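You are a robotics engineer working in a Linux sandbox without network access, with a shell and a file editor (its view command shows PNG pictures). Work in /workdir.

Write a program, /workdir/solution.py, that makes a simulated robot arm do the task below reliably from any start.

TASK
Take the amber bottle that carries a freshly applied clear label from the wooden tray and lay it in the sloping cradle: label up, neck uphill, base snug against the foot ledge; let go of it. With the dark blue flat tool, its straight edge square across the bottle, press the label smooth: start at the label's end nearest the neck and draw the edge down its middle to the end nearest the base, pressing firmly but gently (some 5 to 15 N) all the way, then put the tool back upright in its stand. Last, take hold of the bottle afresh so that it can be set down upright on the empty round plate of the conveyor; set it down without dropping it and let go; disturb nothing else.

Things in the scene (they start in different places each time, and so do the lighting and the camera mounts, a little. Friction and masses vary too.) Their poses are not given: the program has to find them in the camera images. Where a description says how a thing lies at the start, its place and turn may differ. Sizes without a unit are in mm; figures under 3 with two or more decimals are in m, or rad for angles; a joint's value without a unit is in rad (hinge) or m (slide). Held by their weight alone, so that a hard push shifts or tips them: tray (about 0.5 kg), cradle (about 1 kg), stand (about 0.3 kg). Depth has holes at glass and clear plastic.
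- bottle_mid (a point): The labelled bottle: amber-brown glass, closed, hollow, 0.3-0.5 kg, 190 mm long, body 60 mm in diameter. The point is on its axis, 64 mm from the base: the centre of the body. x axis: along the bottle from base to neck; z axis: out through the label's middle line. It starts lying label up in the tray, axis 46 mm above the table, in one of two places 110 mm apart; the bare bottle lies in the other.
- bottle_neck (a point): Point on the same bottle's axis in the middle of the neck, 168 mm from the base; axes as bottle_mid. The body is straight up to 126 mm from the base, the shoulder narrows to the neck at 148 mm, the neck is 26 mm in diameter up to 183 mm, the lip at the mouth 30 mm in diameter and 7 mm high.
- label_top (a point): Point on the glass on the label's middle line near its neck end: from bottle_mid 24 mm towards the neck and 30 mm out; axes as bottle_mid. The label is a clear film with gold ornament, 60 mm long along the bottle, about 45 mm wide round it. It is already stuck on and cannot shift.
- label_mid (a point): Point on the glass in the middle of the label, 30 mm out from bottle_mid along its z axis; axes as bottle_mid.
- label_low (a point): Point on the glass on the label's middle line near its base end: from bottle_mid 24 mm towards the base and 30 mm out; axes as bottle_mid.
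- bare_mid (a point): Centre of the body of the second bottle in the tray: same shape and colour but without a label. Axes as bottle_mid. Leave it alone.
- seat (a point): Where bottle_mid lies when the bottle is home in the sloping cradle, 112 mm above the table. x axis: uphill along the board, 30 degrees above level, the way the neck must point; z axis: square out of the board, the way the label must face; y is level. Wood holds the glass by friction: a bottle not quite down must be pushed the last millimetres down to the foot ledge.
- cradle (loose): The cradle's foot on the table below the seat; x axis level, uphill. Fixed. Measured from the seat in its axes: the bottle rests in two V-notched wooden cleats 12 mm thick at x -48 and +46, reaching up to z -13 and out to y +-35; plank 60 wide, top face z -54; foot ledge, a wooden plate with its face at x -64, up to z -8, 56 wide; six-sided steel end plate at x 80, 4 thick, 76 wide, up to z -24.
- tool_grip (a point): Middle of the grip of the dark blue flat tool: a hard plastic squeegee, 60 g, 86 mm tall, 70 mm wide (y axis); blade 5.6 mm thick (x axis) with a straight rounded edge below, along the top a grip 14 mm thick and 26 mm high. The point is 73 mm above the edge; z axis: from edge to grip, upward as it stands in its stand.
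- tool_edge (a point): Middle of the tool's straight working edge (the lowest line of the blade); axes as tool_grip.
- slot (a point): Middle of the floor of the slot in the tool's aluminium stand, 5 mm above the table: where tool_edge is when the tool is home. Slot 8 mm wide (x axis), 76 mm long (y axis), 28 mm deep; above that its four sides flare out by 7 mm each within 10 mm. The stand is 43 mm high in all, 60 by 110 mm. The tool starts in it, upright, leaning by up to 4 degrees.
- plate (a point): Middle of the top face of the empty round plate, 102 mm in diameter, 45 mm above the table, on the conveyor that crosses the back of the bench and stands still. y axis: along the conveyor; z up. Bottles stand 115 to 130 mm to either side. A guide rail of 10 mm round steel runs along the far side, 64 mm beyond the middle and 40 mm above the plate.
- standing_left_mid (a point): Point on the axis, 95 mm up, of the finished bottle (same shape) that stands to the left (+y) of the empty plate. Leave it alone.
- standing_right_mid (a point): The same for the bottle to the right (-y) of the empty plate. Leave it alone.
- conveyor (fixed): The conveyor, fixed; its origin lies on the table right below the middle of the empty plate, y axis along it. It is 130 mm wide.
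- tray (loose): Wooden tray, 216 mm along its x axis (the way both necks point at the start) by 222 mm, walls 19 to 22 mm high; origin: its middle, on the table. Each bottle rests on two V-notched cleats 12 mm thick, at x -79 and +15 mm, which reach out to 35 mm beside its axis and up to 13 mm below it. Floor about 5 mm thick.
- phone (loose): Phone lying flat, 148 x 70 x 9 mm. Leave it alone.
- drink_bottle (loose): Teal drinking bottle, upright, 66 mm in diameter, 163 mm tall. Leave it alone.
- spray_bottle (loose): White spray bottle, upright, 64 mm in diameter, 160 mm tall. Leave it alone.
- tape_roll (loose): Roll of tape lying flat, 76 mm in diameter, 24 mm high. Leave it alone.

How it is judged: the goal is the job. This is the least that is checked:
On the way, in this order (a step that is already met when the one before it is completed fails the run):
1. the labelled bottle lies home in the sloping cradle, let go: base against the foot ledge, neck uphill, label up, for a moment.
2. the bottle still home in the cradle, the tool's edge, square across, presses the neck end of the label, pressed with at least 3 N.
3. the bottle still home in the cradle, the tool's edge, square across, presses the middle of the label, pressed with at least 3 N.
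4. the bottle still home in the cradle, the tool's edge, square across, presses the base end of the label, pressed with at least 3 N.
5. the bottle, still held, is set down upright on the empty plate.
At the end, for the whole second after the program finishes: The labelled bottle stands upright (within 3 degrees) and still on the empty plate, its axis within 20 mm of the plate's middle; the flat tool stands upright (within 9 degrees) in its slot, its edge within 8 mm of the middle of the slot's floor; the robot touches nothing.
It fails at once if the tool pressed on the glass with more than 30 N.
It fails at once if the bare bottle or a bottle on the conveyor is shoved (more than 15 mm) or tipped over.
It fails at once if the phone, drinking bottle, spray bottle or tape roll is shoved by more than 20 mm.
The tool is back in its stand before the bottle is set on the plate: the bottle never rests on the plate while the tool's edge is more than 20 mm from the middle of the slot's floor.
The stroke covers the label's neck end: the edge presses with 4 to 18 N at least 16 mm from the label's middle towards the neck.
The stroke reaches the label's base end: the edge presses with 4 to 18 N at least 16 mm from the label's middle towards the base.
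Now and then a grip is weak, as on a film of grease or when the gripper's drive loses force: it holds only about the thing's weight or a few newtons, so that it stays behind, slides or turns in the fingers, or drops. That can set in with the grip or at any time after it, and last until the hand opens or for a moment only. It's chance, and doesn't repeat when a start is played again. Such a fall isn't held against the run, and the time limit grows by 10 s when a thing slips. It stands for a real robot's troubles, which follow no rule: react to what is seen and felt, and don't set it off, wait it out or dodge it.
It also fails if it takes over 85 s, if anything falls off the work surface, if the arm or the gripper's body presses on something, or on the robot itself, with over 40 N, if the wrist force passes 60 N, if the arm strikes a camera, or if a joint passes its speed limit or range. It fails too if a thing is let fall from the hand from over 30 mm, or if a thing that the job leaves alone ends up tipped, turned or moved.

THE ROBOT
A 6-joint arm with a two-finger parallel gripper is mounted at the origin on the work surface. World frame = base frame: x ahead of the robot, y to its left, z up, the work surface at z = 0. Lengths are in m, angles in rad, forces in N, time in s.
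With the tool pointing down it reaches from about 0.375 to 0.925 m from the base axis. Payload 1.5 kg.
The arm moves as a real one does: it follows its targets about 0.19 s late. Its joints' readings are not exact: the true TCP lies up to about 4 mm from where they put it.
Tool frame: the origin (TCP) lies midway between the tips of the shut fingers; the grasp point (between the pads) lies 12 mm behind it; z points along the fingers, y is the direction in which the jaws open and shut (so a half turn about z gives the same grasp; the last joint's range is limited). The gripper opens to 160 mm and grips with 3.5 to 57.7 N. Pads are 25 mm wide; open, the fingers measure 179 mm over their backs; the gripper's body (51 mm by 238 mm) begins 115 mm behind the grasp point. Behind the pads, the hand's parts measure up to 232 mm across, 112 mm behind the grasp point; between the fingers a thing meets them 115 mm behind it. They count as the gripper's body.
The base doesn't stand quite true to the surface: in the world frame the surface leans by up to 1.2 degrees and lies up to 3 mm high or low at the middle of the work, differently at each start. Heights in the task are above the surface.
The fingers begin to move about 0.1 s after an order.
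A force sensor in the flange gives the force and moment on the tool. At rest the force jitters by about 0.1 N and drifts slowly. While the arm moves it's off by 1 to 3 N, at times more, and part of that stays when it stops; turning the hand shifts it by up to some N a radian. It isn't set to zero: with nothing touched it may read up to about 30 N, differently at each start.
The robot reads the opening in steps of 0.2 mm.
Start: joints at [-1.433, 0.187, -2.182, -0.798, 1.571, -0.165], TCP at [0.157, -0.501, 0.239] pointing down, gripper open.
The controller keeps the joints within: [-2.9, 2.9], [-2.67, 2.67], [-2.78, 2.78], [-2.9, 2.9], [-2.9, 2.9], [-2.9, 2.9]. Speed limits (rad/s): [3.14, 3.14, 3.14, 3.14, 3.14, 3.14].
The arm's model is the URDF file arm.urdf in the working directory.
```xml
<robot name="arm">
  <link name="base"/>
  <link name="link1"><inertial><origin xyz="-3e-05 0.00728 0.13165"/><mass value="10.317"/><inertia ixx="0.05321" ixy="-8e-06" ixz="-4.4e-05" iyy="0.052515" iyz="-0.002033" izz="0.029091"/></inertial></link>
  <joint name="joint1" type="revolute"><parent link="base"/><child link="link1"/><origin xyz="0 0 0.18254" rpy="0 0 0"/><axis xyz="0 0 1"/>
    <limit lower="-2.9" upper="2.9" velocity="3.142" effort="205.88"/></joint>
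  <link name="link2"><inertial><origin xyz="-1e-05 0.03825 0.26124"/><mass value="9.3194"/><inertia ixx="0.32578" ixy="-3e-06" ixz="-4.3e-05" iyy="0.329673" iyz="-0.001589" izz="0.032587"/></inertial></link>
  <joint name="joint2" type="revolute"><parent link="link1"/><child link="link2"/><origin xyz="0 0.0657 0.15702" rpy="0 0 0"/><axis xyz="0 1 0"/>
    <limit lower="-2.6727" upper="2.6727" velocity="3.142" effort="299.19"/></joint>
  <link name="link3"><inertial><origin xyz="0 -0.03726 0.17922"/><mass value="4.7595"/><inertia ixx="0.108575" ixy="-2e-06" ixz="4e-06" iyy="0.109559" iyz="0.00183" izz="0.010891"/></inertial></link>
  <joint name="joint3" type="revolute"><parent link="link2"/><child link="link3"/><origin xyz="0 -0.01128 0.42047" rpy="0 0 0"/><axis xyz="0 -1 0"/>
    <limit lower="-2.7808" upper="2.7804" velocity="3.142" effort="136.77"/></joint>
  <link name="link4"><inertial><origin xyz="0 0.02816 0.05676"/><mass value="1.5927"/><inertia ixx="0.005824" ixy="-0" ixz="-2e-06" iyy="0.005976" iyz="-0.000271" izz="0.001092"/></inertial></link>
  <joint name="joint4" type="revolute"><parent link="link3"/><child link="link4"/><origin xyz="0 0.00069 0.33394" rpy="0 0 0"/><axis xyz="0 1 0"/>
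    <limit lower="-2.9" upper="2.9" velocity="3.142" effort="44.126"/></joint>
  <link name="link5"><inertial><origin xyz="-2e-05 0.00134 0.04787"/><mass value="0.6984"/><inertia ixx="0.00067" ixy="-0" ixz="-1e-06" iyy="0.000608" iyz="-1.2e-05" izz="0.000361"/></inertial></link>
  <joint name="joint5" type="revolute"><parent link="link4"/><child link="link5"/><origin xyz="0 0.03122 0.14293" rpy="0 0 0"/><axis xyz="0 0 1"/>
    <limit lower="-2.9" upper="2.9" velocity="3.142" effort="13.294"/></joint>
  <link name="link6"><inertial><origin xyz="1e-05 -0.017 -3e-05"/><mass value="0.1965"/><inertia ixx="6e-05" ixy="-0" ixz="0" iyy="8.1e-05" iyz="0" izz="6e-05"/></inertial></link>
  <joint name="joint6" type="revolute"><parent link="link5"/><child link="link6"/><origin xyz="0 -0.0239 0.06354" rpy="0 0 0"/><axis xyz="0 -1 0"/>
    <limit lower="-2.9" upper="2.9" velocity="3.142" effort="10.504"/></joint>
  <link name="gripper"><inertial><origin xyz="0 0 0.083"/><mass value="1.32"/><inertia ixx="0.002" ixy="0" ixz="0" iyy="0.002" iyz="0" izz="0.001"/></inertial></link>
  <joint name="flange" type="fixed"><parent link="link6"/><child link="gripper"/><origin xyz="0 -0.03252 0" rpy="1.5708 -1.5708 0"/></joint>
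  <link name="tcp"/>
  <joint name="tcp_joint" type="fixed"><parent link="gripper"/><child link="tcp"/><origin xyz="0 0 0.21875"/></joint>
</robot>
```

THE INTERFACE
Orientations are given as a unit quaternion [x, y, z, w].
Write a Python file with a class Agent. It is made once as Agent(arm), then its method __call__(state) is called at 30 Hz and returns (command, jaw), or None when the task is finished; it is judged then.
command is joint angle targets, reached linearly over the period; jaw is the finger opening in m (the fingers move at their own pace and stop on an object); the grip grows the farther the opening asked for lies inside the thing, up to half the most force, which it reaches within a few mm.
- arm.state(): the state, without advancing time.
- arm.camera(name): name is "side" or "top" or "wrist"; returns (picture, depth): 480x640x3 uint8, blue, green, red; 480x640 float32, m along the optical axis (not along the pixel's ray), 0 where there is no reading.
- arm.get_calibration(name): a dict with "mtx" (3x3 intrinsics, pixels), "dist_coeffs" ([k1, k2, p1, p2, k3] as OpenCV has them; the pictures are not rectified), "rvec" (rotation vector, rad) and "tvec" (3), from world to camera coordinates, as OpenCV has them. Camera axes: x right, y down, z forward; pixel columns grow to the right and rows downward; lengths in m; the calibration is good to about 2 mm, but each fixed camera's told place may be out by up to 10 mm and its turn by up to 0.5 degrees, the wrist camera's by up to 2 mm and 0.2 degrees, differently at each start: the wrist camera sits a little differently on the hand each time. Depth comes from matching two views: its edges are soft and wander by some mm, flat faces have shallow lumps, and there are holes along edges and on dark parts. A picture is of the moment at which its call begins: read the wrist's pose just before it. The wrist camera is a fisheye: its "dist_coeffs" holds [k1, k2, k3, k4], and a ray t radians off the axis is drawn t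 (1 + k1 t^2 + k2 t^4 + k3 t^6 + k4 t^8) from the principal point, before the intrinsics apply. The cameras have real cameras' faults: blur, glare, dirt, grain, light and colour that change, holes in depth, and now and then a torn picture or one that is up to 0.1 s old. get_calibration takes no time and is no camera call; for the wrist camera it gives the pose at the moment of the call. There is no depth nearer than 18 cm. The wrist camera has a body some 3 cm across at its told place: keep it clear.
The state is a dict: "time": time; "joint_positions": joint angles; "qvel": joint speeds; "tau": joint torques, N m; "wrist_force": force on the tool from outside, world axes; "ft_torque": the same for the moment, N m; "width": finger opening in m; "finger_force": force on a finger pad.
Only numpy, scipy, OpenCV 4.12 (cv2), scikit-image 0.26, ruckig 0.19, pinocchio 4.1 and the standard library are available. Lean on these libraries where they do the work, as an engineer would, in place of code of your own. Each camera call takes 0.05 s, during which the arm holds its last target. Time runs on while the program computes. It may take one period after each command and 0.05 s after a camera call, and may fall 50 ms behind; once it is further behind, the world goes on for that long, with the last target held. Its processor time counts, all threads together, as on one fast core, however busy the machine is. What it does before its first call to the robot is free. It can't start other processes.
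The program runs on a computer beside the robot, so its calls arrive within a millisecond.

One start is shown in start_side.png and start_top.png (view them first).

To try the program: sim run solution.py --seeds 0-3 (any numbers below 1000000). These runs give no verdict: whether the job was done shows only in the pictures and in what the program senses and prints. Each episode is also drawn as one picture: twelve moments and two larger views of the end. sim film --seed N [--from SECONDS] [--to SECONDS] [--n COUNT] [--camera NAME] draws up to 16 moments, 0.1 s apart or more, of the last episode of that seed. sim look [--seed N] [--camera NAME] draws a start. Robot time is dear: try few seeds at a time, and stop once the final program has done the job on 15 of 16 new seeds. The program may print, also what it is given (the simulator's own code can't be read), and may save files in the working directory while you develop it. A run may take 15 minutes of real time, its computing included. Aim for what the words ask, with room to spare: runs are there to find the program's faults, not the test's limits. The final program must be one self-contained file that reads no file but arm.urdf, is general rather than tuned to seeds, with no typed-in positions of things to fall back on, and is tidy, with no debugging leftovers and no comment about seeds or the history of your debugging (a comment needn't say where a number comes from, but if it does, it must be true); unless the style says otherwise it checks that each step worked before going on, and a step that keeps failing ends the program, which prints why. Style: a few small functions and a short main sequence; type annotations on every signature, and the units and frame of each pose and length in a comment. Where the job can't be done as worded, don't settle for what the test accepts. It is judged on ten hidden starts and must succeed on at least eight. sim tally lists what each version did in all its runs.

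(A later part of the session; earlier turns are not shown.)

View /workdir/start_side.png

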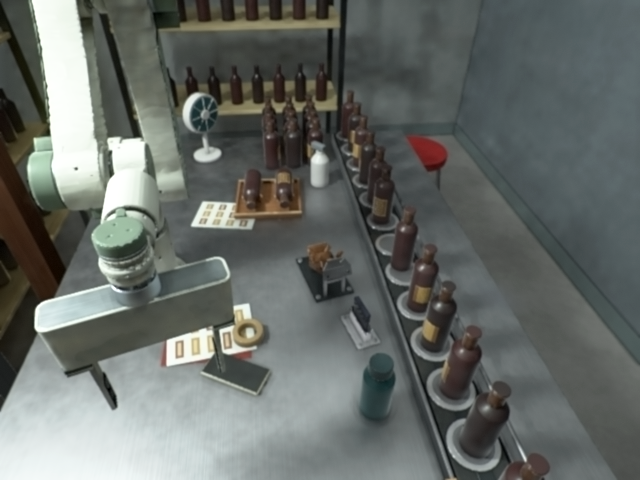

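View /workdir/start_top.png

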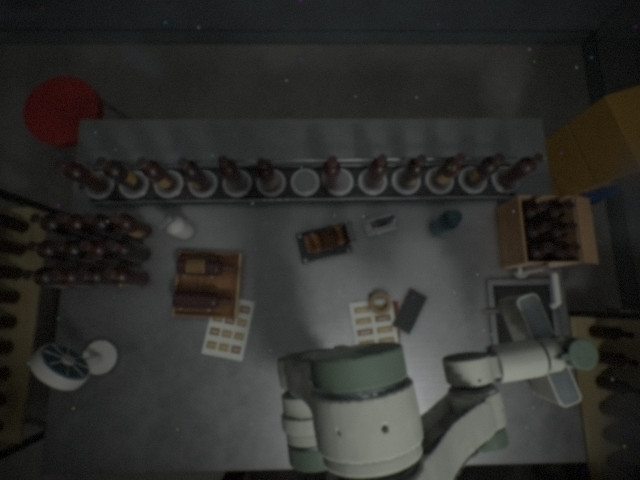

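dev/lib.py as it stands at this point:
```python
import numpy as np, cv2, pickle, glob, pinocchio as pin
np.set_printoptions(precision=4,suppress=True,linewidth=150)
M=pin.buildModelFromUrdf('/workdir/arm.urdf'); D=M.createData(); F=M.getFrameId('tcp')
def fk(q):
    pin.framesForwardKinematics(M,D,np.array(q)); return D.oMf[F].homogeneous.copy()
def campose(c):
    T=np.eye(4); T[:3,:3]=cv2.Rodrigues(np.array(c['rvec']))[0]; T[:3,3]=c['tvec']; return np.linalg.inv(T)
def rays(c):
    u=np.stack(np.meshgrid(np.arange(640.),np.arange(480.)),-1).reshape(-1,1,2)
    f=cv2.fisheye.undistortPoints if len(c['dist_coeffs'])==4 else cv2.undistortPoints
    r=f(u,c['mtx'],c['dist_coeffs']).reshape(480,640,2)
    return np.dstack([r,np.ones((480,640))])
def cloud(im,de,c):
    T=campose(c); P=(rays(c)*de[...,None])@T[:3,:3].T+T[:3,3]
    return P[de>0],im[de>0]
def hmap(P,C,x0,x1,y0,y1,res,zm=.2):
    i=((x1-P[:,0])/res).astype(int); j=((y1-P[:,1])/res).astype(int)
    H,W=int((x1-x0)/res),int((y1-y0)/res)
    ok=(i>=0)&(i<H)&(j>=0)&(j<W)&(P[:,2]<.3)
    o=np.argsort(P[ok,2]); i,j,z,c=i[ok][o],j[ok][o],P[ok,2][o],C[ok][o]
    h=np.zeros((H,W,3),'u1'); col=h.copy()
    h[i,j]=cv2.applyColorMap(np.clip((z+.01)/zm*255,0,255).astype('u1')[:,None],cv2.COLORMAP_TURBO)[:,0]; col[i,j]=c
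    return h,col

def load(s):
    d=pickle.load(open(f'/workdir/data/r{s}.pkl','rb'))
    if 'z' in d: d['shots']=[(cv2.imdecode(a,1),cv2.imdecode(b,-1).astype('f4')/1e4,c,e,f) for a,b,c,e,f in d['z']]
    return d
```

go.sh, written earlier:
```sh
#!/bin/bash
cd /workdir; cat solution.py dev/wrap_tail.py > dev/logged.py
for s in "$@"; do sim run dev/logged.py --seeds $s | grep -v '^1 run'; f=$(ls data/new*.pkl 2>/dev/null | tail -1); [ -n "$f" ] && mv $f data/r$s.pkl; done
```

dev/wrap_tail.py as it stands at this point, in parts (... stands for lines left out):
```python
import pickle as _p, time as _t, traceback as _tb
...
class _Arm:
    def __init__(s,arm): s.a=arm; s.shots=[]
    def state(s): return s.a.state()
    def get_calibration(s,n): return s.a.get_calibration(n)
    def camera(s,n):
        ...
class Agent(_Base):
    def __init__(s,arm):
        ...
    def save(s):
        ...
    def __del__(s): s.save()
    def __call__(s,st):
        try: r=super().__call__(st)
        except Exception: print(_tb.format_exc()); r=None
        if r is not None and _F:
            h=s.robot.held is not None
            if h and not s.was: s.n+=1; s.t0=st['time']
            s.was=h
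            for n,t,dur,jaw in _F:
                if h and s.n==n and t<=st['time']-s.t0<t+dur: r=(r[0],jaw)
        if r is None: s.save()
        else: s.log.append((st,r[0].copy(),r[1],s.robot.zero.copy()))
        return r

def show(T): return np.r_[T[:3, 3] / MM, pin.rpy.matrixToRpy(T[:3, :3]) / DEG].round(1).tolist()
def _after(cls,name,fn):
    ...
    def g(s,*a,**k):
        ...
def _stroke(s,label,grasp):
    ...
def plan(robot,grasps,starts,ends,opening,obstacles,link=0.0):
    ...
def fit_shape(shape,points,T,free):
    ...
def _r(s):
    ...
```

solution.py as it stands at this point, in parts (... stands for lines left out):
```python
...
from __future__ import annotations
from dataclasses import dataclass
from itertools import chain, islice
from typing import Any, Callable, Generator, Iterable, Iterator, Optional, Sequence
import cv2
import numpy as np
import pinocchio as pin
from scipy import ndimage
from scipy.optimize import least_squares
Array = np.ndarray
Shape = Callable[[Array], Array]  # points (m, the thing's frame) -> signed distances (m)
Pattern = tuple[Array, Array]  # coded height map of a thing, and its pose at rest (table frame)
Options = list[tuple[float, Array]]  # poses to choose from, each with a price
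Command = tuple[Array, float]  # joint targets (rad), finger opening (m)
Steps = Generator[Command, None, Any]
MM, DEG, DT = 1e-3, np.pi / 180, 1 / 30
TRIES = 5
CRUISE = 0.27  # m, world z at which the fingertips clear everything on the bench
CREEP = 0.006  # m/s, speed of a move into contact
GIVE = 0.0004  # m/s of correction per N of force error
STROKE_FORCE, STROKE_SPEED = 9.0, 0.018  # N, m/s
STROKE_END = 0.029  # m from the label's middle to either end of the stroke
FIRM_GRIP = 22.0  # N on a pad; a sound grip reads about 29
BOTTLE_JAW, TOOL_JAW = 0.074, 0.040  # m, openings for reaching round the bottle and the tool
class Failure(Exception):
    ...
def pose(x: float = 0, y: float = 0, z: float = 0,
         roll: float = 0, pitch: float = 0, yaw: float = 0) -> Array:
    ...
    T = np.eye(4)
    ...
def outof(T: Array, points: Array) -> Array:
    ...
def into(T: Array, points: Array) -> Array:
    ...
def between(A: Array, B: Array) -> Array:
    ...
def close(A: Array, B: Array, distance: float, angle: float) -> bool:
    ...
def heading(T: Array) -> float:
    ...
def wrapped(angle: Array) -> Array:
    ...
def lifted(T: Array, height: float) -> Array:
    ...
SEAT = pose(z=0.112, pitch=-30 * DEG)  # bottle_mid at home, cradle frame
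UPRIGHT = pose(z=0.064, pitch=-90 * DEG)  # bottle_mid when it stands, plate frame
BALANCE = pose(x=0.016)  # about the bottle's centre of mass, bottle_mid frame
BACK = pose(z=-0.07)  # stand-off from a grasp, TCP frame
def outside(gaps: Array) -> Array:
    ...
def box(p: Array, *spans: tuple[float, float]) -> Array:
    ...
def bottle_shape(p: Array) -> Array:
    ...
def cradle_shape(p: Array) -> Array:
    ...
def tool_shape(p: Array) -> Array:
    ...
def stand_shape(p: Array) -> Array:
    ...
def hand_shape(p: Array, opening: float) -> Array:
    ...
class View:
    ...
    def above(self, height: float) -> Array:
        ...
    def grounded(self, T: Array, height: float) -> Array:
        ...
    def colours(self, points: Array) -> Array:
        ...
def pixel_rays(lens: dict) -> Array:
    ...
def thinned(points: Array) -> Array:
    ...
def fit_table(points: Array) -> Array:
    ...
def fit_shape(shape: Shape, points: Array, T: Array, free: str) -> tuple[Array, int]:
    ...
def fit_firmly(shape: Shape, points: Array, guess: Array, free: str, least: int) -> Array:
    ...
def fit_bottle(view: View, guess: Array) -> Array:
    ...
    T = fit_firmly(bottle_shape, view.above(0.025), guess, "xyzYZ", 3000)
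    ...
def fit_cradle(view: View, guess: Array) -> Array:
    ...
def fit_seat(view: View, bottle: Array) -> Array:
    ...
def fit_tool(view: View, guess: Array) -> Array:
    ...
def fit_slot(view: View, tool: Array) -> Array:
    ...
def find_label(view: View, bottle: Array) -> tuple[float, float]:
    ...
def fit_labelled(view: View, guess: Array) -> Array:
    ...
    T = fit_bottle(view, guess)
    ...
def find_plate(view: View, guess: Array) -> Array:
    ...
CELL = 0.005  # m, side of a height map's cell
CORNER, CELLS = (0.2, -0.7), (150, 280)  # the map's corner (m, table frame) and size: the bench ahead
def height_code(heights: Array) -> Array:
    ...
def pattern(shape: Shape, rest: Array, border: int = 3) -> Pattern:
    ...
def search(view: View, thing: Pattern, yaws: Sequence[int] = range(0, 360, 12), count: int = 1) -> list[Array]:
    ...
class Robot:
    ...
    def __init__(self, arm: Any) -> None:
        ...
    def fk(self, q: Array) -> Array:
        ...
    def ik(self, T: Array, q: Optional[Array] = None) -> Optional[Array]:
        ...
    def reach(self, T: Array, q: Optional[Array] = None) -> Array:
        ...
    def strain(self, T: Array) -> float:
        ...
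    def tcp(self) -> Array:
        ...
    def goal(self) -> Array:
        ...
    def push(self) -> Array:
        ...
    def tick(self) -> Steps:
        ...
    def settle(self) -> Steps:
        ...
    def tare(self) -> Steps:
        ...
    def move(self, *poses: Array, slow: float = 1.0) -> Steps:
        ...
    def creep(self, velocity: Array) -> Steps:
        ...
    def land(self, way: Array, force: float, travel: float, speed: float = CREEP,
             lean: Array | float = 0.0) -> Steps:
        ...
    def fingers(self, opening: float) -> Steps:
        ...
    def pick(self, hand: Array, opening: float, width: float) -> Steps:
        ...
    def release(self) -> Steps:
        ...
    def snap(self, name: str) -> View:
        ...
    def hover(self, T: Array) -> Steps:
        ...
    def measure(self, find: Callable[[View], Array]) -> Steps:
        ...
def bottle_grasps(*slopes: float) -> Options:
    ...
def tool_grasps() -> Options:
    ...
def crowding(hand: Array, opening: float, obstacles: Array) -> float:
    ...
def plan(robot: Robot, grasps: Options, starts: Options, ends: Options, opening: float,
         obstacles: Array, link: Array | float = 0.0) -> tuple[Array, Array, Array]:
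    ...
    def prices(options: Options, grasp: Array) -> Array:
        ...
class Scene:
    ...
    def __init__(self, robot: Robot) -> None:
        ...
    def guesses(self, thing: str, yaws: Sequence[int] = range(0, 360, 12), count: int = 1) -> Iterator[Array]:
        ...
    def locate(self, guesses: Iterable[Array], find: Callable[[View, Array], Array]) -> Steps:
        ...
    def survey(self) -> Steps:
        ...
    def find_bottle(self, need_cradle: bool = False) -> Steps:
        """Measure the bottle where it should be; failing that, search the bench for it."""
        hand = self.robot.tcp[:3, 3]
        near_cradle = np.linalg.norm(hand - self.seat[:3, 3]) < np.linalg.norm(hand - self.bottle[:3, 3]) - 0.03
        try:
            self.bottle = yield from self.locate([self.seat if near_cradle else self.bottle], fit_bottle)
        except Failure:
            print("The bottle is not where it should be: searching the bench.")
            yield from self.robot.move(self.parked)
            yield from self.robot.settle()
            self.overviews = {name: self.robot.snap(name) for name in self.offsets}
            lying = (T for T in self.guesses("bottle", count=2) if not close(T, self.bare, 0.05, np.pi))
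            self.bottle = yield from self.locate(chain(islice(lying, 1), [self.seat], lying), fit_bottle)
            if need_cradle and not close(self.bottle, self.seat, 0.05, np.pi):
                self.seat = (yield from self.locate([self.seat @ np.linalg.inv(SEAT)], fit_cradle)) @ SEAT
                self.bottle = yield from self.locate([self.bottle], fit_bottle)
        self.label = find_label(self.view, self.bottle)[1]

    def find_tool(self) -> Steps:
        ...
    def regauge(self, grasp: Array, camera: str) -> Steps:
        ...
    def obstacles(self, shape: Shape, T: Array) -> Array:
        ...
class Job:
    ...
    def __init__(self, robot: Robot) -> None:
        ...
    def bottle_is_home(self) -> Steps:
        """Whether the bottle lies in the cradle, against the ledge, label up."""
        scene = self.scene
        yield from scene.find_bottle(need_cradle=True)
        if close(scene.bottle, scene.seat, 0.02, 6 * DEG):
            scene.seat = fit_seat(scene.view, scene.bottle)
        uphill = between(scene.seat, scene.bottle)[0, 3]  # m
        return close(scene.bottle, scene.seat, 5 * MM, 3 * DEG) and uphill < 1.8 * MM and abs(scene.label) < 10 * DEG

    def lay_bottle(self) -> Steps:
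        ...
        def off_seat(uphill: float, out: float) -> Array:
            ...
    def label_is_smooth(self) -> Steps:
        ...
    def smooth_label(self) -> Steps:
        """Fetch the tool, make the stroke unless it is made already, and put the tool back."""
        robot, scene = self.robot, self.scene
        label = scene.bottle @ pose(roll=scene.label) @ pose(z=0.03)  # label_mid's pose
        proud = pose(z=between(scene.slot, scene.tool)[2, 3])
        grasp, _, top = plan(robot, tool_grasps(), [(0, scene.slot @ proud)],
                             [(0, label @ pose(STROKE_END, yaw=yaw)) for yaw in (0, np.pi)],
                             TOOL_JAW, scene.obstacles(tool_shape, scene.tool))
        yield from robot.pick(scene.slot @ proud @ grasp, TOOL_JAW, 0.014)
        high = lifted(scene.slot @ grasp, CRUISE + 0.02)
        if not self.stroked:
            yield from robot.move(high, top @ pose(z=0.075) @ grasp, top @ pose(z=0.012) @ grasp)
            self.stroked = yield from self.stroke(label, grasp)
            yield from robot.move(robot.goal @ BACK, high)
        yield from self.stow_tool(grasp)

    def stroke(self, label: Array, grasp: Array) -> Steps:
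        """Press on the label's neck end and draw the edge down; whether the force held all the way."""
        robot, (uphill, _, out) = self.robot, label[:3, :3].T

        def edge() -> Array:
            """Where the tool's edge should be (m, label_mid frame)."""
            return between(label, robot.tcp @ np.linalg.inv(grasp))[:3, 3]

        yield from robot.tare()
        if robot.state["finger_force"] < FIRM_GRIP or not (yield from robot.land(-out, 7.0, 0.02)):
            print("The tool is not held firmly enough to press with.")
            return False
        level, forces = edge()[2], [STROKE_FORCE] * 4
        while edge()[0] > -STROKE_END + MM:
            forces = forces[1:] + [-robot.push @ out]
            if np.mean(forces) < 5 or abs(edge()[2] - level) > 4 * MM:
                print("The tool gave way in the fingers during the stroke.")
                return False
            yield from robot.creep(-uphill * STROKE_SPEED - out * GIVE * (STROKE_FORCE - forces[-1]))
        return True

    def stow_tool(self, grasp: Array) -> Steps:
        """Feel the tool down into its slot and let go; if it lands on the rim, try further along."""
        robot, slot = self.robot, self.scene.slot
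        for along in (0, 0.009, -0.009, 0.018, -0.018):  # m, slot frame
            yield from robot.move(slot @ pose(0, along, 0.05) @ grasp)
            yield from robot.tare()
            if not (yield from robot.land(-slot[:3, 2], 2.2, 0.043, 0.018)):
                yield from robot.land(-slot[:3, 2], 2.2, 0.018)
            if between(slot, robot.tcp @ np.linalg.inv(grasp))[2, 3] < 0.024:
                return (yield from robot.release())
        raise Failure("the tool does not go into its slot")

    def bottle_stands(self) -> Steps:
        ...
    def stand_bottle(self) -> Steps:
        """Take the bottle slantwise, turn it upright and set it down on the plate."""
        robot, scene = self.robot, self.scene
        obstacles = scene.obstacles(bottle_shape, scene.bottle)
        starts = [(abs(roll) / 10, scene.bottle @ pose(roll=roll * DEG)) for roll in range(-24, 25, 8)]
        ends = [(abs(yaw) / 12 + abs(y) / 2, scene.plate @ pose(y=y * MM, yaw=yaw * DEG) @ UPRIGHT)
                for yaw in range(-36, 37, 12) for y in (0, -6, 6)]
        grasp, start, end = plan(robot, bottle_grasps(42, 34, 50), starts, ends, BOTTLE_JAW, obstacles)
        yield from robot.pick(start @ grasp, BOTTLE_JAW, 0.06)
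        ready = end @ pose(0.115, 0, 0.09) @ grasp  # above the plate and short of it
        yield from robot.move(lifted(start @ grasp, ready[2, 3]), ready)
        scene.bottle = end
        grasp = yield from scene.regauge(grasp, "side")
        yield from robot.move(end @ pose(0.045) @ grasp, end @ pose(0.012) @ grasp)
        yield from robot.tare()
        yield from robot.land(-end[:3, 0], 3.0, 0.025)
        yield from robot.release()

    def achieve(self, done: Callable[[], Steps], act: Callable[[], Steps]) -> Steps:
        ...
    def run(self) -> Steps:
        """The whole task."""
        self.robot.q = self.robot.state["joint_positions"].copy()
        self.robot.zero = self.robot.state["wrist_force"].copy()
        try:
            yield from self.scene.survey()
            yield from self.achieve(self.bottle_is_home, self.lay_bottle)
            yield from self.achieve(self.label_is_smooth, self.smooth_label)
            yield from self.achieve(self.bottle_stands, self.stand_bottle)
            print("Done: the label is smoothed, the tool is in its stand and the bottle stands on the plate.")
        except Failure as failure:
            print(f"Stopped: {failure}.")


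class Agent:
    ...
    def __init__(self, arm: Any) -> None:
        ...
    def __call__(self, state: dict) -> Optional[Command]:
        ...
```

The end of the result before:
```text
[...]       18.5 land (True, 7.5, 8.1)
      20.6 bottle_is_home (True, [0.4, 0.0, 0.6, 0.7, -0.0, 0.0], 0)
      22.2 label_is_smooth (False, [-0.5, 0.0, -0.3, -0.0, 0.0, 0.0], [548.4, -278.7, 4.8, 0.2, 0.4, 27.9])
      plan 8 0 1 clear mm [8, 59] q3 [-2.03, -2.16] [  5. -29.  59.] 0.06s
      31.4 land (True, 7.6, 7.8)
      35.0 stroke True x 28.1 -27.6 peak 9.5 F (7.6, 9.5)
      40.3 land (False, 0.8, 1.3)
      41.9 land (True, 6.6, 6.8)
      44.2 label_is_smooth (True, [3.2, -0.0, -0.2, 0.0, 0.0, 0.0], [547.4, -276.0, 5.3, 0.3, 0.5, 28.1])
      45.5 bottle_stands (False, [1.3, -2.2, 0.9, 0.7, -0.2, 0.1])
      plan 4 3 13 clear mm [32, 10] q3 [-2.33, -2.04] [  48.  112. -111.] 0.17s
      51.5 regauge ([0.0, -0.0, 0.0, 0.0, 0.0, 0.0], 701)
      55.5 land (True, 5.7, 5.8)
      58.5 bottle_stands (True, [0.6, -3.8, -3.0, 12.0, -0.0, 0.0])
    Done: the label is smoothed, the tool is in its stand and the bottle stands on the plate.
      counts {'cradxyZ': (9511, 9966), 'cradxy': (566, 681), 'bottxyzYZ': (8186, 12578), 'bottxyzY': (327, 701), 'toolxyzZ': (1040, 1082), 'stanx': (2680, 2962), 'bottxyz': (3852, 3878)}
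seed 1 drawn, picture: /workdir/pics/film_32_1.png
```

```bash
cd /workdir; python3 - <<'E'
s=open('solution.py').read()
def rep(a,b):
    global s
    assert s.count(a)==1,a
    s=s.replace(a,b)
a=s.index("        proud = pose("); b=s.index("        if not self.stroked:")
s=s[:a]+'''        proud = pose(z=between(scene.slot, scene.tool)[2, 3])  # how far the tool stands above the floor
        leans = [(abs(a), scene.slot @ pose(z=0.014, pitch=a * DEG) @ pose(z=-0.014)) for a in (0, -3.5, 3.5)]
        grasp, home, top = plan(robot, tool_grasps(), leans,
                                [(0, label @ pose(STROKE_END, yaw=yaw)) for yaw in (0, np.pi)],
                                TOOL_JAW, scene.obstacles(tool_shape, scene.tool))
        yield from robot.pick(home @ proud @ grasp, TOOL_JAW, 0.014)
        high = lifted(home @ grasp, CRUISE + 0.02)
'''+s[b:]
rep("self.stow_tool(grasp)","self.stow_tool(between(scene.slot, home) @ grasp)")
rep('''    def stow_tool(self, grasp: Array) -> Steps:
        """Feel the tool down into its slot and let go; if it lands on the rim, try further along."""''','''    def stow_tool(self, hand: Array) -> Steps:
        """Feel the tool down to TCP pose `hand` (slot frame) and let go; if it meets the rim, try further along."""''')
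rep("pose(0, along, 0.05) @ grasp","pose(0, along, 0.05) @ hand")
rep("between(slot, robot.tcp @ np.linalg.inv(grasp))[2, 3] < 0.024","between(slot, robot.tcp)[2, 3] - hand[2, 3] < 0.024")
open('solution.py','w').write(s)
s=open('dev/wrap_tail.py').read()
rep("if h and not s.was: s.n+=1; s.t0=st['time']","""if h and not s.was:
                s.t0=st['time']; s.n+=1
                if st['width']<.03: s.n=10*(s.n//10 or 1)+0; s.n=10""")
open('dev/wrap_tail.py','w').write(s)
E
FAULT="[(11,1.3,1,0.07)]" dev/go.sh 15 | cut -c1-200;  FAULT="[(11,0.9,1,0.07)]" dev/go.sh 21 | cut -c1-200
```

```text
seed 15: ran (60.06 s, 3.26 s of it while the program computed)
  peaks (forces smoothed over 0.04 s; joint_speed as a share of its limit): {'wrist_N': 9.16, 'joint_speed': 0.74}
  printed:
      5.8 survey ([466.8, -119.7, 111.9, 0.3, -28.9, -98.7], [687.6, 50.6, 48.3, 1.2, -0.3, -0.0])
      6.5 bottle_is_home (False, [-457.9, -179.7, 187.0, 17.9, 24.2, 40.1], 0)
      plan 0 5 5 clear mm [9, 14] q3 [-2.34, -2.46] [ 26. -33.  -2.] 0.10s
      12.3 regauge ([0.0, 0.0, 0.0, -0.0, 0.0, 0.0], 334)
      15.7 land (True, 3.5, 3.6)
      17.9 land (True, 5.2, 5.9)
      19.9 bottle_is_home (True, [0.1, 0.0, 0.3, -0.5, 0.1, 0.0], 0)
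      21.6 label_is_smooth (False, [1.5, 0.0, -0.7, 0.0, 0.0, 0.0], [547.8, -373.3, 1.1, -1.2, 0.4, 164.1])
      plan 11 2 0 clear mm [1, 57] q3 [-1.97, -2.51] [-10.  29.  57.] 0.12s
      30.1 land (True, 7.8, 7.8)
      33.8 stroke True x 28.9 -27.6 peak 10.0 F (7.7, 9.4)
      39.2 land (False, 0.7, 0.9)
      41.0 land (True, 6.0, 6.2)
      43.4 label_is_smooth (True, [3.9, 0.0, -1.1, 0.0, -0.0, 0.0], [547.6, -374.0, 1.1, -1.2, 0.4, 164.1])
      44.8 bottle_stands (False, [0.0, 0.1, 0.3, -0.6, 0.2, -0.2])
      plan 0 3 9 clear mm [33, 16] q3 [-2.36, -2.08] [  51.  121. -103.] 0.16s
    Trouble in stand_bottle: the thing slipped out of the fingers.
    The bottle is not where it should be: searching the bench.
      55.3 bottle_stands (False, [-252.8, 25.5, 62.7, -28.3, 18.2, -75.3])
    Trouble in stand_bottle: there is no room for the hand.
      56.4 bottle_stands (False, [-252.7, 25.7, 62.7, -28.3, 18.2, -75.3])
    Trouble in stand_bottle: there is no room for the hand.
      57.0 bottle_stands (False, [-252.6, 25.4, 62.5, -28.3, 18.0, -75.5])
    Trouble in stand_bottle: there is no room for the hand.
      57.7 bottle_stands (False, [-252.6, 24.6, 62.3, -28.3, 18.1, -75.6])
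    Trouble in stand_bottle: there is no room for the hand.
      58.4 bottle_stands (False, [-252.7, 25.3, 62.5, -28.3, 18.1, -75.4])
    Stopped: stand_bottle keeps failing.
      counts {'cradxyZ': (9876, 9883), 'cradxy': (616, 740), 'bottxyzYZ': (4255, 12459), 'bottxyzY': (235, 334), 'toolxyzZ': (1036, 1082), 'stanx': (2629, 2849)}
seed 15 drawn, picture: /workdir/pics/film_33_15.png
seed 21: ran (85.24 s, 5.36 s of it while the program computed)
  peaks (forces smoothed over 0.04 s; joint_speed as a share of its limit): {'wrist_N': 8.96, 'joint_speed': 0.75}
  printed:
      7.0 survey ([427.3, -93.6, 117.3, -0.7, -30.6, -91.9], [692.6, 10.9, 45.0, -0.5, 0.6, 0.0])
      7.7 bottle_is_home (False, [-361.4, 60.9, 132.7, -5.5, 29.8, -12.1], -1)
      plan 1 5 5 clear mm [10, 14] q3 [-2.26, -2.61] [-26.  33.  -1.] 0.12s
      12.6 regauge ([0.0, -0.0, 0.0, 0.0, 0.0, 0.0], 355)
      16.1 land (True, 3.6, 3.8)
      18.0 land (True, 4.8, 5.3)
      20.3 bottle_is_home (True, [0.5, -0.0, 0.8, 0.5, 0.1, 0.0], 1)
      22.0 label_is_smooth (False, [0.0, -0.0, -0.4, 0.0, 0.0, 0.0], [514.6, -306.0, 10.9, -0.5, 0.5, 4.0])
      plan 9 0 0 clear mm [13, 93] q3 [-2.09, -2.53] [-4. 84. 76.] 0.08s
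      31.5 land (True, 7.2, 7.3)
      35.1 stroke True x 27.9 -27.8 peak 9.3 F (7.9, 9.3)
      41.9 land (False, -0.1, 0.6)
      43.5 land (True, 6.7, 7.0)
      45.8 label_is_smooth (True, [0.5, 0.0, -0.3, -0.0, 0.0, 0.0], [516.0, -305.5, 10.8, -0.5, 0.5, 5.6])
      47.1 bottle_stands (False, [1.1, 0.1, 0.7, 0.6, 0.1, 0.2])
      plan 0 3 9 clear mm [34, 16] q3 [-2.47, -2.07] [ 45. 134. -98.] 0.16s
    Trouble in stand_bottle: the thing slipped out of the fingers.
    The bottle is not where it should be: searching the bench.
      59.5 bottle_stands (False, [-112.9, 164.4, -31.8, 0.8, 29.8, 0.6])
    Trouble in stand_bottle: there is no room for the hand.
    The bottle is not where it should be: searching the bench.
      65.5 bottle_stands (False, [-112.9, 164.6, -31.9, 0.7, 29.8, 0.5])
    Trouble in stand_bottle: there is no room for the hand.
    The bottle is not where it should be: searching the bench.
      71.5 bottle_stands (False, [-112.7, 164.7, -31.9, 0.8, 29.9, 0.7])
    Trouble in stand_bottle: there is no room for the hand.
    The bottle is not where it should be: searching the bench.
      77.4 bottle_stands (False, [-112.7, 164.6, -32.0, 0.8, 29.9, 0.7])
    Trouble in stand_bottle: there is no room for the hand.
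    The bottle is not where it should be: searching the bench.
      83.4 bottle_stands (False, [-112.9, 164.5, -31.8, 0.9, 30.0, 0.9])
    Stopped: stand_bottle keeps failing.
      counts {'cradxyZ': (10596, 10633), 'cradxy': (632, 756), 'bottxyzYZ': (2402, 13107), 'bottxyzY': (221, 355), 'toolxyzZ': (1068, 1104), 'stanx': (2841, 2891)}
seed 21 drawn, picture: /workdir/pics/film_34_21.png
```

```bash
cd /workdir; python3 -c "
import sys; sys.path.insert(0,'dev')
from lib import *
r=[]
for s in (15,21):
    d=load(s)['shots']; r.append(np.hstack([[x for x in d if x[4]=='top'][-1][0],d[-1][0]]))
cv2.imwrite('dev/m.png',np.vstack(r))"
```

View /workdir/dev/m.png

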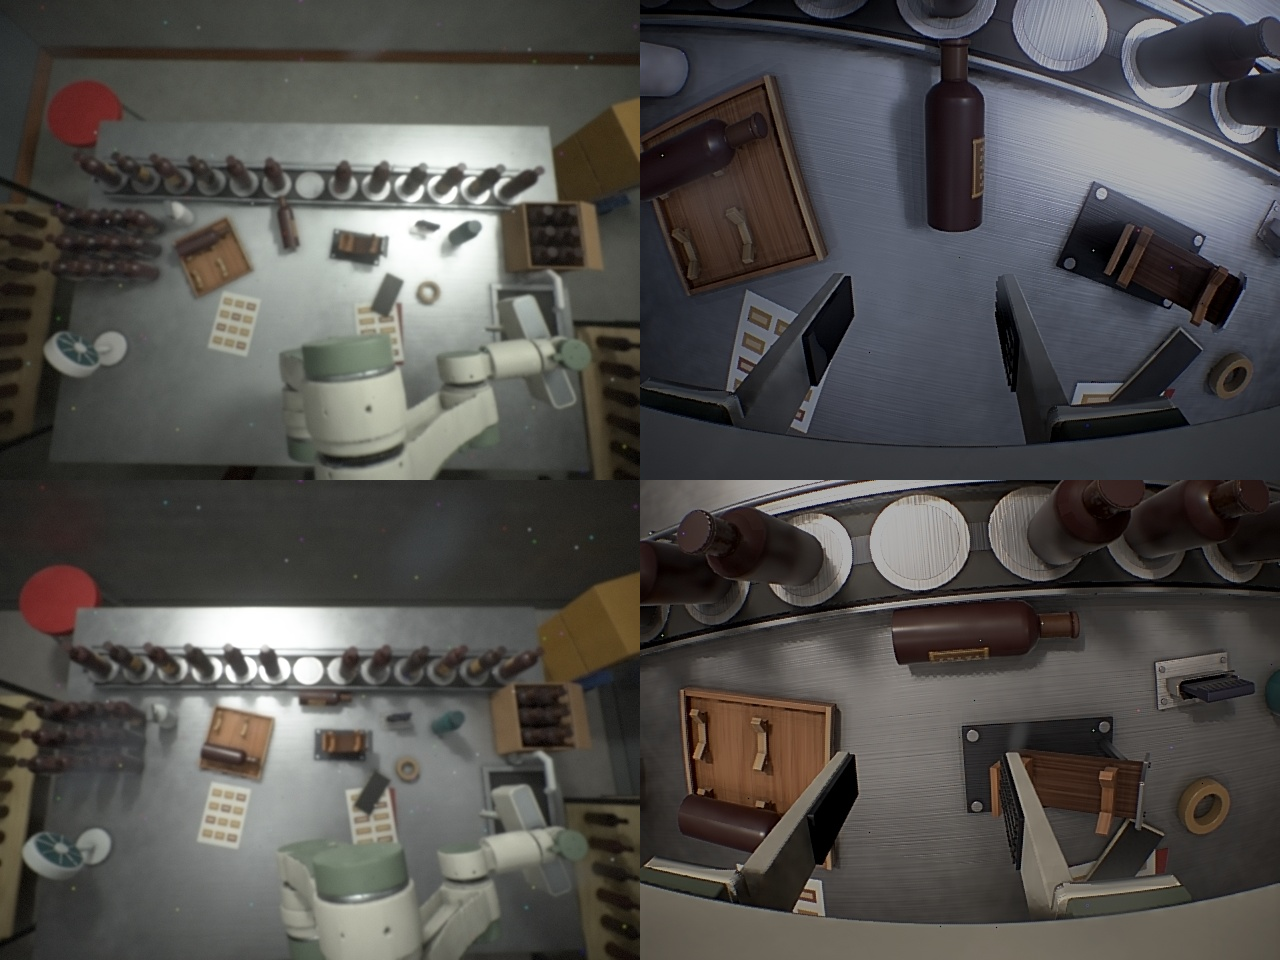

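```bash
cd /workdir; python3 - <<'E'
s=open('solution.py').read()
def rep(a,b):
    global s
    assert s.count(a)==1,a
    s=s.replace(a,b)
rep('''        hand = self.robot.tcp[:3, 3]
        near_cradle = np.linalg.norm(hand - self.seat[:3, 3]) < np.linalg.norm(hand - self.bottle[:3, 3]) - 0.03
''','''        to_seat, to_bottle = (np.hypot(*(T - self.robot.tcp)[:2, 3]) for T in (self.seat, self.bottle))  # m
''')
rep("self.seat if near_cradle else self.bottle","self.seat if to_seat < to_bottle - 0.05 else self.bottle")
rep('''        grasp, start, end = plan(robot, bottle_grasps(42, 34, 50), starts, ends, BOTTLE_JAW, obstacles)
''','''        try:
            grasp, start, end = plan(robot, bottle_grasps(42, 34, 50), starts, ends, BOTTLE_JAW, obstacles)
        except Failure:
            print("The bottle cannot be taken slantwise where it is: putting it in the cradle first.")
            scene.label = 0.0  # it no longer matters which way the label faces
            return (yield from self.lay_bottle())
''')
rep("top @ pose(z=0.012) @ grasp)","top @ pose(z=0.012) @ grasp, slow=0.88)")
rep("robot.goal @ BACK, high)","robot.goal @ BACK, high, slow=0.88)")
rep('''        level, forces = edge()[2], [STROKE_FORCE] * 4
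        while edge()[0] > -STROKE_END + MM:
            forces = forces[1:] + [-robot.push @ out]
            if np.mean(forces) < 5 or abs(edge()[2] - level) > 4 * MM:''','''        first, forces = edge(), []
        while edge()[0] > -STROKE_END + MM:
            forces.append(-robot.push @ out)
            if np.mean(forces[-4:]) < 4.8 or abs(edge()[2] - first[2]) > 4 * MM or len(forces) * DT > 6:''')
rep('''(STROKE_FORCE - forces[-1]))
''','''(STROKE_FORCE - forces[-1]))
        print(f"Stroke from {first[0] / MM:+.0f} to {edge()[0] / MM:+.0f} mm at {min(forces):.1f} to {max(forces):.1f} N.")
''')
rep('''        return close(scene.bottle, scene.seat, 5 * MM''','''        if close(scene.bottle, scene.seat, 0.02, 6 * DEG):
            print(f"Bottle in the cradle: {uphill / MM:.1f} mm off the ledge, label rolled {scene.label / DEG:.0f} degrees.")
        return close(scene.bottle, scene.seat, 5 * MM''')
rep('''        if close(scene.bottle, scene.seat, 0.02, 6 * DEG):
            scene.seat = fit_seat(scene.view, scene.bottle)
''','''        if not close(scene.bottle, scene.seat, 0.02, 6 * DEG):
            return False
        scene.seat = fit_seat(scene.view, scene.bottle)
''')
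rep('''        if close(scene.bottle, scene.seat, 0.02, 6 * DEG):
            print(f"Bottle in''','''        print(f"Bottle in''')
rep('''            print("Done: the label is smoothed, the tool is in its stand and the bottle stands on the plate.")''','''            off = np.hypot(*between(self.scene.plate, self.scene.bottle)[:2, 3])  # m
            print(f"Done: the bottle stands {off / MM:.0f} mm from the plate's middle.")''')
open('solution.py','w').write(s)
E
FAULT="[(11,1.3,1,0.07)]" dev/go.sh 15 | cut -c1-200 | tail -22; FAULT="[(1,1.15,1,0.07)]" dev/go.sh 11 | cut -c1-200; sed -n '/^# -* the job/,$p' solution.py
```

```text
    Bottle in the cradle: 0.1 mm off the ledge, label rolled 0 degrees.
      20.0 bottle_is_home (True, [0.1, 0.0, 0.3, -0.5, 0.2, 0.0], 0)
      21.7 label_is_smooth (False, [-0.2, 0.0, -0.6, 0.0, 0.0, 0.0], [547.0, -371.9, 1.1, -1.2, 0.3, 162.3])
      plan 3 2 0 clear mm [3, 40] q3 [-1.77, -1.85] [  82.  -82. -156.] 0.15s
      29.8 land (True, 9.1, 9.5)
    Stroke from +29 to -28 mm at 8.0 to 11.3 N.
      33.4 stroke True x 26.7 -27.9 peak 11.3 F (8.0, 9.7)
      38.6 land (False, 0.7, 1.1)
      40.3 land (True, 5.7, 5.9)
      42.9 label_is_smooth (True, [4.5, 0.0, -1.1, 0.0, 0.0, 0.0], [547.0, -372.6, 1.1, -1.2, 0.4, 163.3])
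      44.3 bottle_stands (False, [-0.0, -0.1, 0.3, -0.4, 0.2, 0.1])
      plan 4 3 6 clear mm [24, 6] q3 [-2.4, -2.0] [  8.  63. -89.] 0.17s
    Trouble in stand_bottle: the thing slipped out of the fingers.
    The bottle is not where it should be: searching the bench.
      54.8 bottle_stands (False, [-152.4, -3.5, -7.9, 27.1, -10.6, 109.4])
      plan 4 1 6 clear mm [-21, 6] q3 [-1.75, -2.0] [  8.  63. -89.] 0.19s
      61.6 regauge ([0.0, -0.0, 0.0, 0.0, 0.0, 0.0], 610)
      65.3 land (True, 5.1, 5.2)
      68.4 bottle_stands (True, [-0.4, 0.9, -6.0, -12.0, 0.0, 0.0])
    Done: the bottle stands 6 mm from the plate's middle.
      counts {'cradxyZ': (9660, 9720), 'cradxy': (614, 739), 'bottxyzYZ': (4460, 12583), 'bottxyzY': (211, 610), 'toolxyzZ': (1000, 1079), 'stanx': (2727, 2870), 'bottxyz': (3854, 3981)}
seed 15 drawn, picture: /workdir/pics/film_35_15.png
seed 11: ran (65.45 s, 4.53 s of it while the program computed)
  peaks (forces smoothed over 0.04 s; joint_speed as a share of its limit): {'wrist_N': 15.28, 'joint_speed': 0.72}
  printed:
      5.9 survey ([425.0, 43.0, 109.2, 0.8, -30.5, -78.0], [675.1, -9.5, 44.8, -0.4, -0.8, 0.0])
      6.6 bottle_is_home (False, [-304.0, 26.6, 99.9, -12.9, 28.0, -24.9], 1)
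      plan 1 5 5 clear mm [9, 14] q3 [-2.44, -2.62] [-26. -34.   4.] 0.11s
    Trouble in lay_bottle: the thing slipped out of the fingers.
      12.9 bottle_is_home (False, [-22.5, 0.9, 8.2, 1.8, 20.1, 4.7], 180)
      plan 1 5 0 clear mm [19, 10] q3 [-2.61, -2.03] [14. 53.  8.] 0.08s
      17.7 regauge ([0.0, -0.0, 0.0, 0.0, 0.0, 0.0], 0)
      20.1 land (True, 1.6, 2.6)
      22.0 land (True, 10.3, 11.1)
    The bottle is not where it should be: searching the bench.
    Trouble in lay_bottle: no bottle is seen near [ 0.42 -0.17  0.04].
    The bottle is not where it should be: searching the bench.
    Trouble in lay_bottle: no bottle is seen near [0.48 0.27 0.04].
    The bottle is not where it should be: searching the bench.
    Trouble in lay_bottle: no bottle is seen near [ 0.42 -0.17  0.04].
    The bottle is not where it should be: searching the bench.
    Trouble in lay_bottle: no bottle is seen near [ 0.43 -0.22  0.04].
    Stopped: lay_bottle keeps failing.
      counts {'cradxyZ': (9684, 9707), 'cradxy': (557, 570), 'bottxyzYZ': (1146, 8928), 'bottxyzY': (0, 0)}
seed 11 drawn, picture: /workdir/pics/film_36_11.png
# ---------------------------------------------------------------- the job

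class Scene:
    """Where the things are, and how to find them."""

    parked: Array  # TCP pose at the start, out of the fixed cameras' way
    seat: Array  # bottle_mid's pose when it is home in the cradle
    plate: Array  # pose of the empty plate's top
    tool: Array  # tool_edge's pose, see fit_tool()
    slot: Array  # pose of the slot's floor
    bare: Array  # bare_mid's pose
    bottle: Array  # bottle_mid's pose when last seen, or where it should now be
    label: float  # the label's roll from that pose's z axis (rad)
    view: View  # the latest wrist view of a thing
    fixtures: Array  # points (m, world) on the cradle and on the tall things

    def __init__(self, robot: Robot) -> None:
        self.robot = robot
        self.overviews: dict[str, View] = {}  # per fixed camera: its view with the arm parked
        self.offsets = {"top": np.eye(4), "side": np.eye(4)}  # from its world to the wrist camera's
        self.patterns = {
            "bottle": pattern(bottle_shape, pose(z=0.04)),
            "cradle": pattern(cradle_shape, pose()),
            "stand": pattern(lambda p: np.minimum(stand_shape(p), tool_shape(p)), pose(z=0.005)),
            "plate": pattern(lambda p: box(p, (-55, 55), (-60, 60), (-3, 0)), pose(z=0.045), border=0)}

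    def guesses(self, thing: str, yaws: Sequence[int] = range(0, 360, 12), count: int = 1) -> Iterator[Array]:
        """Rough poses of a thing: the top camera's `count` best, then the side camera's."""
        for name, view in self.overviews.items():
            yield from (self.offsets[name] @ T for T in search(view, self.patterns[thing], yaws, count))

    def locate(self, guesses: Iterable[Array], find: Callable[[View, Array], Array]) -> Steps:
        """The pose that `find` measures with the wrist camera, at the first guess that proves right."""
        why = Failure("there is nowhere left to look")
        for guess in guesses:
            try:
                yield from self.robot.hover(guess)
                T, self.view = yield from self.robot.measure(lambda view: find(view, guess))
                return T
            except Failure as failure:
                why = failure
        raise why

    def survey(self) -> Steps:
        """Measure the cradle and the plate, note what is in the way, and tell the two bottles apart."""
        self.parked = self.robot.tcp
        self.overviews = {name: self.robot.snap(name) for name in self.offsets}
        cradle = yield from self.locate(self.guesses("cradle"), fit_cradle)
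        self.seat, on_cradle = cradle @ SEAT, self.view.above(0.05)
        on_cradle = on_cradle[cradle_shape(into(cradle, on_cradle)) < 0.005]
        for name, view in self.overviews.items():
            seen = fit_shape(cradle_shape, view.above(0.025), view.grounded(cradle, 0), "xy")[0]
            self.offsets[name] = cradle @ np.linalg.inv(seen)
        self.plate = yield from self.locate(self.guesses("plate", [0]), find_plate)
        far, near = outof(self.offsets["top"], self.overviews["top"].above(0.14)), self.view.above(0.14)
        tall = thinned(np.vstack([far[(abs(into(self.plate, far)[:, 1]) > 0.14) & (far[:, 2] < CRUISE)],
                                  near[abs(into(self.plate, near)[:, 1]) < 0.17]]))
        self.fixtures = thinned(np.vstack([on_cradle] + [tall - (0, 0, down) for down in (0, 0.025, 0.05, 0.075)]))
        pair = list(islice(self.guesses("bottle", count=2), 2))
        self.bottle = yield from self.locate(chain(pair, self.guesses("bottle", count=2)), fit_labelled)
        self.bare = max(pair, key=lambda T: np.linalg.norm(T[:3, 3] - self.bottle[:3, 3]))

    def find_bottle(self, need_cradle: bool = False) -> Steps:
        """Measure the bottle where it should be; failing that, search the bench for it."""
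        to_seat, to_bottle = (np.hypot(*(T - self.robot.tcp)[:2, 3]) for T in (self.seat, self.bottle))  # m
        try:
            self.bottle = yield from self.locate([self.seat if to_seat < to_bottle - 0.05 else self.bottle], fit_bottle)
        except Failure:
            print("The bottle is not where it should be: searching the bench.")
            yield from self.robot.move(self.parked)
            yield from self.robot.settle()
            self.overviews = {name: self.robot.snap(name) for name in self.offsets}
            lying = (T for T in self.guesses("bottle", count=2) if not close(T, self.bare, 0.05, np.pi))
            self.bottle = yield from self.locate(chain(islice(lying, 1), [self.seat], lying), fit_bottle)
            if need_cradle and not close(self.bottle, self.seat, 0.05, np.pi):
                self.seat = (yield from self.locate([self.seat @ np.linalg.inv(SEAT)], fit_cradle)) @ SEAT
                self.bottle = yield from self.locate([self.bottle], fit_bottle)
        self.label = find_label(self.view, self.bottle)[1]

    def find_tool(self) -> Steps:
        """Measure the tool and its stand."""
        self.tool = yield from self.locate(self.guesses("stand", range(0, 180, 12)), fit_tool)
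        self.slot = fit_slot(self.view, self.tool)

    def regauge(self, grasp: Array, camera: str) -> Steps:
        """The TCP's pose in the bottle_mid frame: `grasp`, unless a fixed camera twice sees it changed."""
        yield from self.robot.settle()
        hand = self.robot.tcp
        expected = hand @ np.linalg.inv(grasp)
        turned = [expected @ BALANCE @ pose(pitch=a * DEG) @ np.linalg.inv(BALANCE) for a in (0, -25, 25, -50, 50)]
        for _ in range(2):
            points = outof(self.offsets[camera], self.robot.snap(camera).above(0.06))
            points = points[np.linalg.norm(points - hand[:3, 3], axis=1) < 0.17]
            points = points[(hand_shape(into(hand, points), 0.06) > 0.008)
                            & (cradle_shape(outof(SEAT, into(self.seat, points))) > 0.01)]
            seen, count = max((fit_shape(bottle_shape, points, T, "xyzY") for T in turned), key=lambda fit: fit[1])
            seen = seen @ pose(y=-between(expected, seen)[1, 3])  # the fingers keep it centred
            if count < 200 or close(seen, expected, 8 * MM, 4 * DEG):
                return grasp
        print("The bottle has moved in the fingers: allowing for it.")
        return between(seen, hand)

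    def obstacles(self, shape: Shape, T: Array) -> Array:
        """Points (m, world) for the hand to avoid: all but those on the shape at pose T."""
        points = np.vstack([self.fixtures, thinned(self.view.points)])
        return points[shape(into(T, points)) > 0.015]


class Job:
    """The steps of the task, each with the check that it is done."""

    def __init__(self, robot: Robot) -> None:
        self.robot, self.scene, self.stroked = robot, Scene(robot), False

    def bottle_is_home(self) -> Steps:
        """Whether the bottle lies in the cradle, against the ledge, label up."""
        scene = self.scene
        yield from scene.find_bottle(need_cradle=True)
        if not close(scene.bottle, scene.seat, 0.02, 6 * DEG):
            return False
        scene.seat = fit_seat(scene.view, scene.bottle)
        uphill = between(scene.seat, scene.bottle)[0, 3]  # m
        print(f"Bottle in the cradle: {uphill / MM:.1f} mm off the ledge, label rolled {scene.label / DEG:.0f} degrees.")
        return close(scene.bottle, scene.seat, 5 * MM, 3 * DEG) and uphill < 1.8 * MM and abs(scene.label) < 10 * DEG

    def lay_bottle(self) -> Steps:
        """Lay the bottle in the cradle, rolling its label as far towards the top as one grasp allows."""
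        robot, scene, seat = self.robot, self.scene, self.scene.seat
        before = np.arange(-40, 41, 8) * DEG  # the hand's roll round the bottle, from straight above
        after = before - (scene.label + 4 * DEG) % (8 * DEG) + 4 * DEG
        grasp, start, end = plan(robot, bottle_grasps(80, 70, 90),
                                 [(4 * abs(roll), scene.bottle @ pose(roll=roll)) for roll in before],
                                 [(4 * abs(roll), seat @ pose(roll=roll)) for roll in after],
                                 BOTTLE_JAW, scene.obstacles(bottle_shape, scene.bottle),
                                 link=40 * abs(wrapped(scene.label - before[:, None] + after)))
        yield from robot.pick(start @ grasp, BOTTLE_JAW, 0.06)

        def off_seat(uphill: float, out: float) -> Array:
            """TCP pose with the bottle off its seat by these distances (m, seat frame)."""
            return seat @ pose(uphill, 0, out) @ between(seat, end) @ grasp

        from_below = between(seat, start)[0, 3] < -0.15 and start[:3, 0] @ seat[:3, 0] > 0.4
        height = 0.14 if from_below else CRUISE - 0.03  # m, world z of the TCP on the way
        yield from robot.move(lifted(start @ grasp, height), lifted(off_seat(0.012, 0.05), height))
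        scene.bottle = seat
        grasp = yield from scene.regauge(grasp, "top")
        yield from robot.move(off_seat(0.007, 0.011))
        yield from robot.tare()
        uphill, _, out = seat[:3, :3].T
        yield from robot.land(-uphill, 2.0, 0.018, 0.005)  # the ledge first, or the shoulder meets the end plate
        yield from robot.land(-out, 3.0, 0.02, lean=-1.8 * uphill)
        yield from robot.release()

    def label_is_smooth(self) -> Steps:
        """Whether a good stroke has been made and the tool is back in its slot."""
        yield from self.scene.find_tool()
        across, _, up = between(self.scene.slot, self.scene.tool)[:3, 3]  # m
        return self.stroked and abs(across) < 0.01 and up < 0.004

    def smooth_label(self) -> Steps:
        """Fetch the tool, make the stroke unless it is made already, and put the tool back."""
        robot, scene = self.robot, self.scene
        label = scene.bottle @ pose(roll=scene.label) @ pose(z=0.03)  # label_mid's pose
        proud = pose(z=between(scene.slot, scene.tool)[2, 3])  # how far the tool stands above the floor
        leans = [(abs(a), scene.slot @ pose(z=0.014, pitch=a * DEG) @ pose(z=-0.014)) for a in (0, -3.5, 3.5)]
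        grasp, home, top = plan(robot, tool_grasps(), leans,
                                [(0, label @ pose(STROKE_END, yaw=yaw)) for yaw in (0, np.pi)],
                                TOOL_JAW, scene.obstacles(tool_shape, scene.tool))
        yield from robot.pick(home @ proud @ grasp, TOOL_JAW, 0.014)
        high = lifted(home @ grasp, CRUISE + 0.02)
        if not self.stroked:
            yield from robot.move(high, top @ pose(z=0.075) @ grasp, top @ pose(z=0.012) @ grasp, slow=0.88)
            self.stroked = yield from self.stroke(label, grasp)
            yield from robot.move(robot.goal @ BACK, high, slow=0.88)
        yield from self.stow_tool(between(scene.slot, home) @ grasp)

    def stroke(self, label: Array, grasp: Array) -> Steps:
        """Press on the label's neck end and draw the edge down; whether the force held all the way."""
        robot, (uphill, _, out) = self.robot, label[:3, :3].T

        def edge() -> Array:
            """Where the tool's edge should be (m, label_mid frame)."""
            return between(label, robot.tcp @ np.linalg.inv(grasp))[:3, 3]

        yield from robot.tare()
        if robot.state["finger_force"] < FIRM_GRIP or not (yield from robot.land(-out, 7.0, 0.02)):
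            print("The tool is not held firmly enough to press with.")
            return False
        first, forces = edge(), []
        while edge()[0] > -STROKE_END + MM:
            forces.append(-robot.push @ out)
            if np.mean(forces[-4:]) < 4.8 or abs(edge()[2] - first[2]) > 4 * MM or len(forces) * DT > 6:
                print("The tool gave way in the fingers during the stroke.")
                return False
            yield from robot.creep(-uphill * STROKE_SPEED - out * GIVE * (STROKE_FORCE - forces[-1]))
        print(f"Stroke from {first[0] / MM:+.0f} to {edge()[0] / MM:+.0f} mm at {min(forces):.1f} to {max(forces):.1f} N.")
        return True

    def stow_tool(self, hand: Array) -> Steps:
        """Feel the tool down to TCP pose `hand` (slot frame) and let go; if it meets the rim, try further along."""
        robot, slot = self.robot, self.scene.slot
        for along in (0, 0.009, -0.009, 0.018, -0.018):  # m, slot frame
            yield from robot.move(slot @ pose(0, along, 0.05) @ hand)
            yield from robot.tare()
            if not (yield from robot.land(-slot[:3, 2], 2.2, 0.043, 0.018)):
                yield from robot.land(-slot[:3, 2], 2.2, 0.018)
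            if between(slot, robot.tcp)[2, 3] - hand[2, 3] < 0.024:
                return (yield from robot.release())
        raise Failure("the tool does not go into its slot")

    def bottle_stands(self) -> Steps:
        """Whether the bottle stands on the plate."""
        yield from self.scene.find_bottle()
        return close(self.scene.bottle, self.scene.plate @ UPRIGHT, 0.015, 10 * DEG)

    def stand_bottle(self) -> Steps:
        """Take the bottle slantwise, turn it upright and set it down on the plate."""
        robot, scene = self.robot, self.scene
        obstacles = scene.obstacles(bottle_shape, scene.bottle)
        starts = [(abs(roll) / 10, scene.bottle @ pose(roll=roll * DEG)) for roll in range(-24, 25, 8)]
        ends = [(abs(yaw) / 12 + abs(y) / 2, scene.plate @ pose(y=y * MM, yaw=yaw * DEG) @ UPRIGHT)
                for yaw in range(-36, 37, 12) for y in (0, -6, 6)]
        try:
            grasp, start, end = plan(robot, bottle_grasps(42, 34, 50), starts, ends, BOTTLE_JAW, obstacles)
        except Failure:
            print("The bottle cannot be taken slantwise where it is: putting it in the cradle first.")
            scene.label = 0.0  # it no longer matters which way the label faces
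            return (yield from self.lay_bottle())
        yield from robot.pick(start @ grasp, BOTTLE_JAW, 0.06)
        ready = end @ pose(0.115, 0, 0.09) @ grasp  # above the plate and short of it
        yield from robot.move(lifted(start @ grasp, ready[2, 3]), ready)
        scene.bottle = end
        grasp = yield from scene.regauge(grasp, "side")
        yield from robot.move(end @ pose(0.045) @ grasp, end @ pose(0.012) @ grasp)
        yield from robot.tare()
        yield from robot.land(-end[:3, 0], 3.0, 0.025)
        yield from robot.release()

    def achieve(self, done: Callable[[], Steps], act: Callable[[], Steps]) -> Steps:
        """Act until the check says it is done; after a mishap, open the hand and look again."""
        for tries_left in range(TRIES, -1, -1):
            try:
                if (yield from done()):
                    return
                if tries_left:
                    yield from act()
            except Failure as failure:
                if self.robot.held is not None:
                    raise
                print(f"Trouble in {act.__name__}: {failure}.")
                yield from self.robot.release()
        raise Failure(f"{act.__name__} keeps failing")

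    def run(self) -> Steps:
        """The whole task."""
        self.robot.q = self.robot.state["joint_positions"].copy()
        self.robot.zero = self.robot.state["wrist_force"].copy()
        try:
            yield from self.scene.survey()
            yield from self.achieve(self.bottle_is_home, self.lay_bottle)
            yield from self.achieve(self.label_is_smooth, self.smooth_label)
            yield from self.achieve(self.bottle_stands, self.stand_bottle)
            off = np.hypot(*between(self.scene.plate, self.scene.bottle)[:2, 3])  # m
            print(f"Done: the bottle stands {off / MM:.0f} mm from the plate's middle.")
        except Failure as failure:
            print(f"Stopped: {failure}.")


class Agent:
    """Runs the job, one control period per call."""

    def __init__(self, arm: Any) -> None:
        self.robot = Robot(arm)
        self.steps = Job(self.robot).run()

    def __call__(self, state: dict) -> Optional[Command]:
        self.robot.state = state
        return next(self.steps, None)
```

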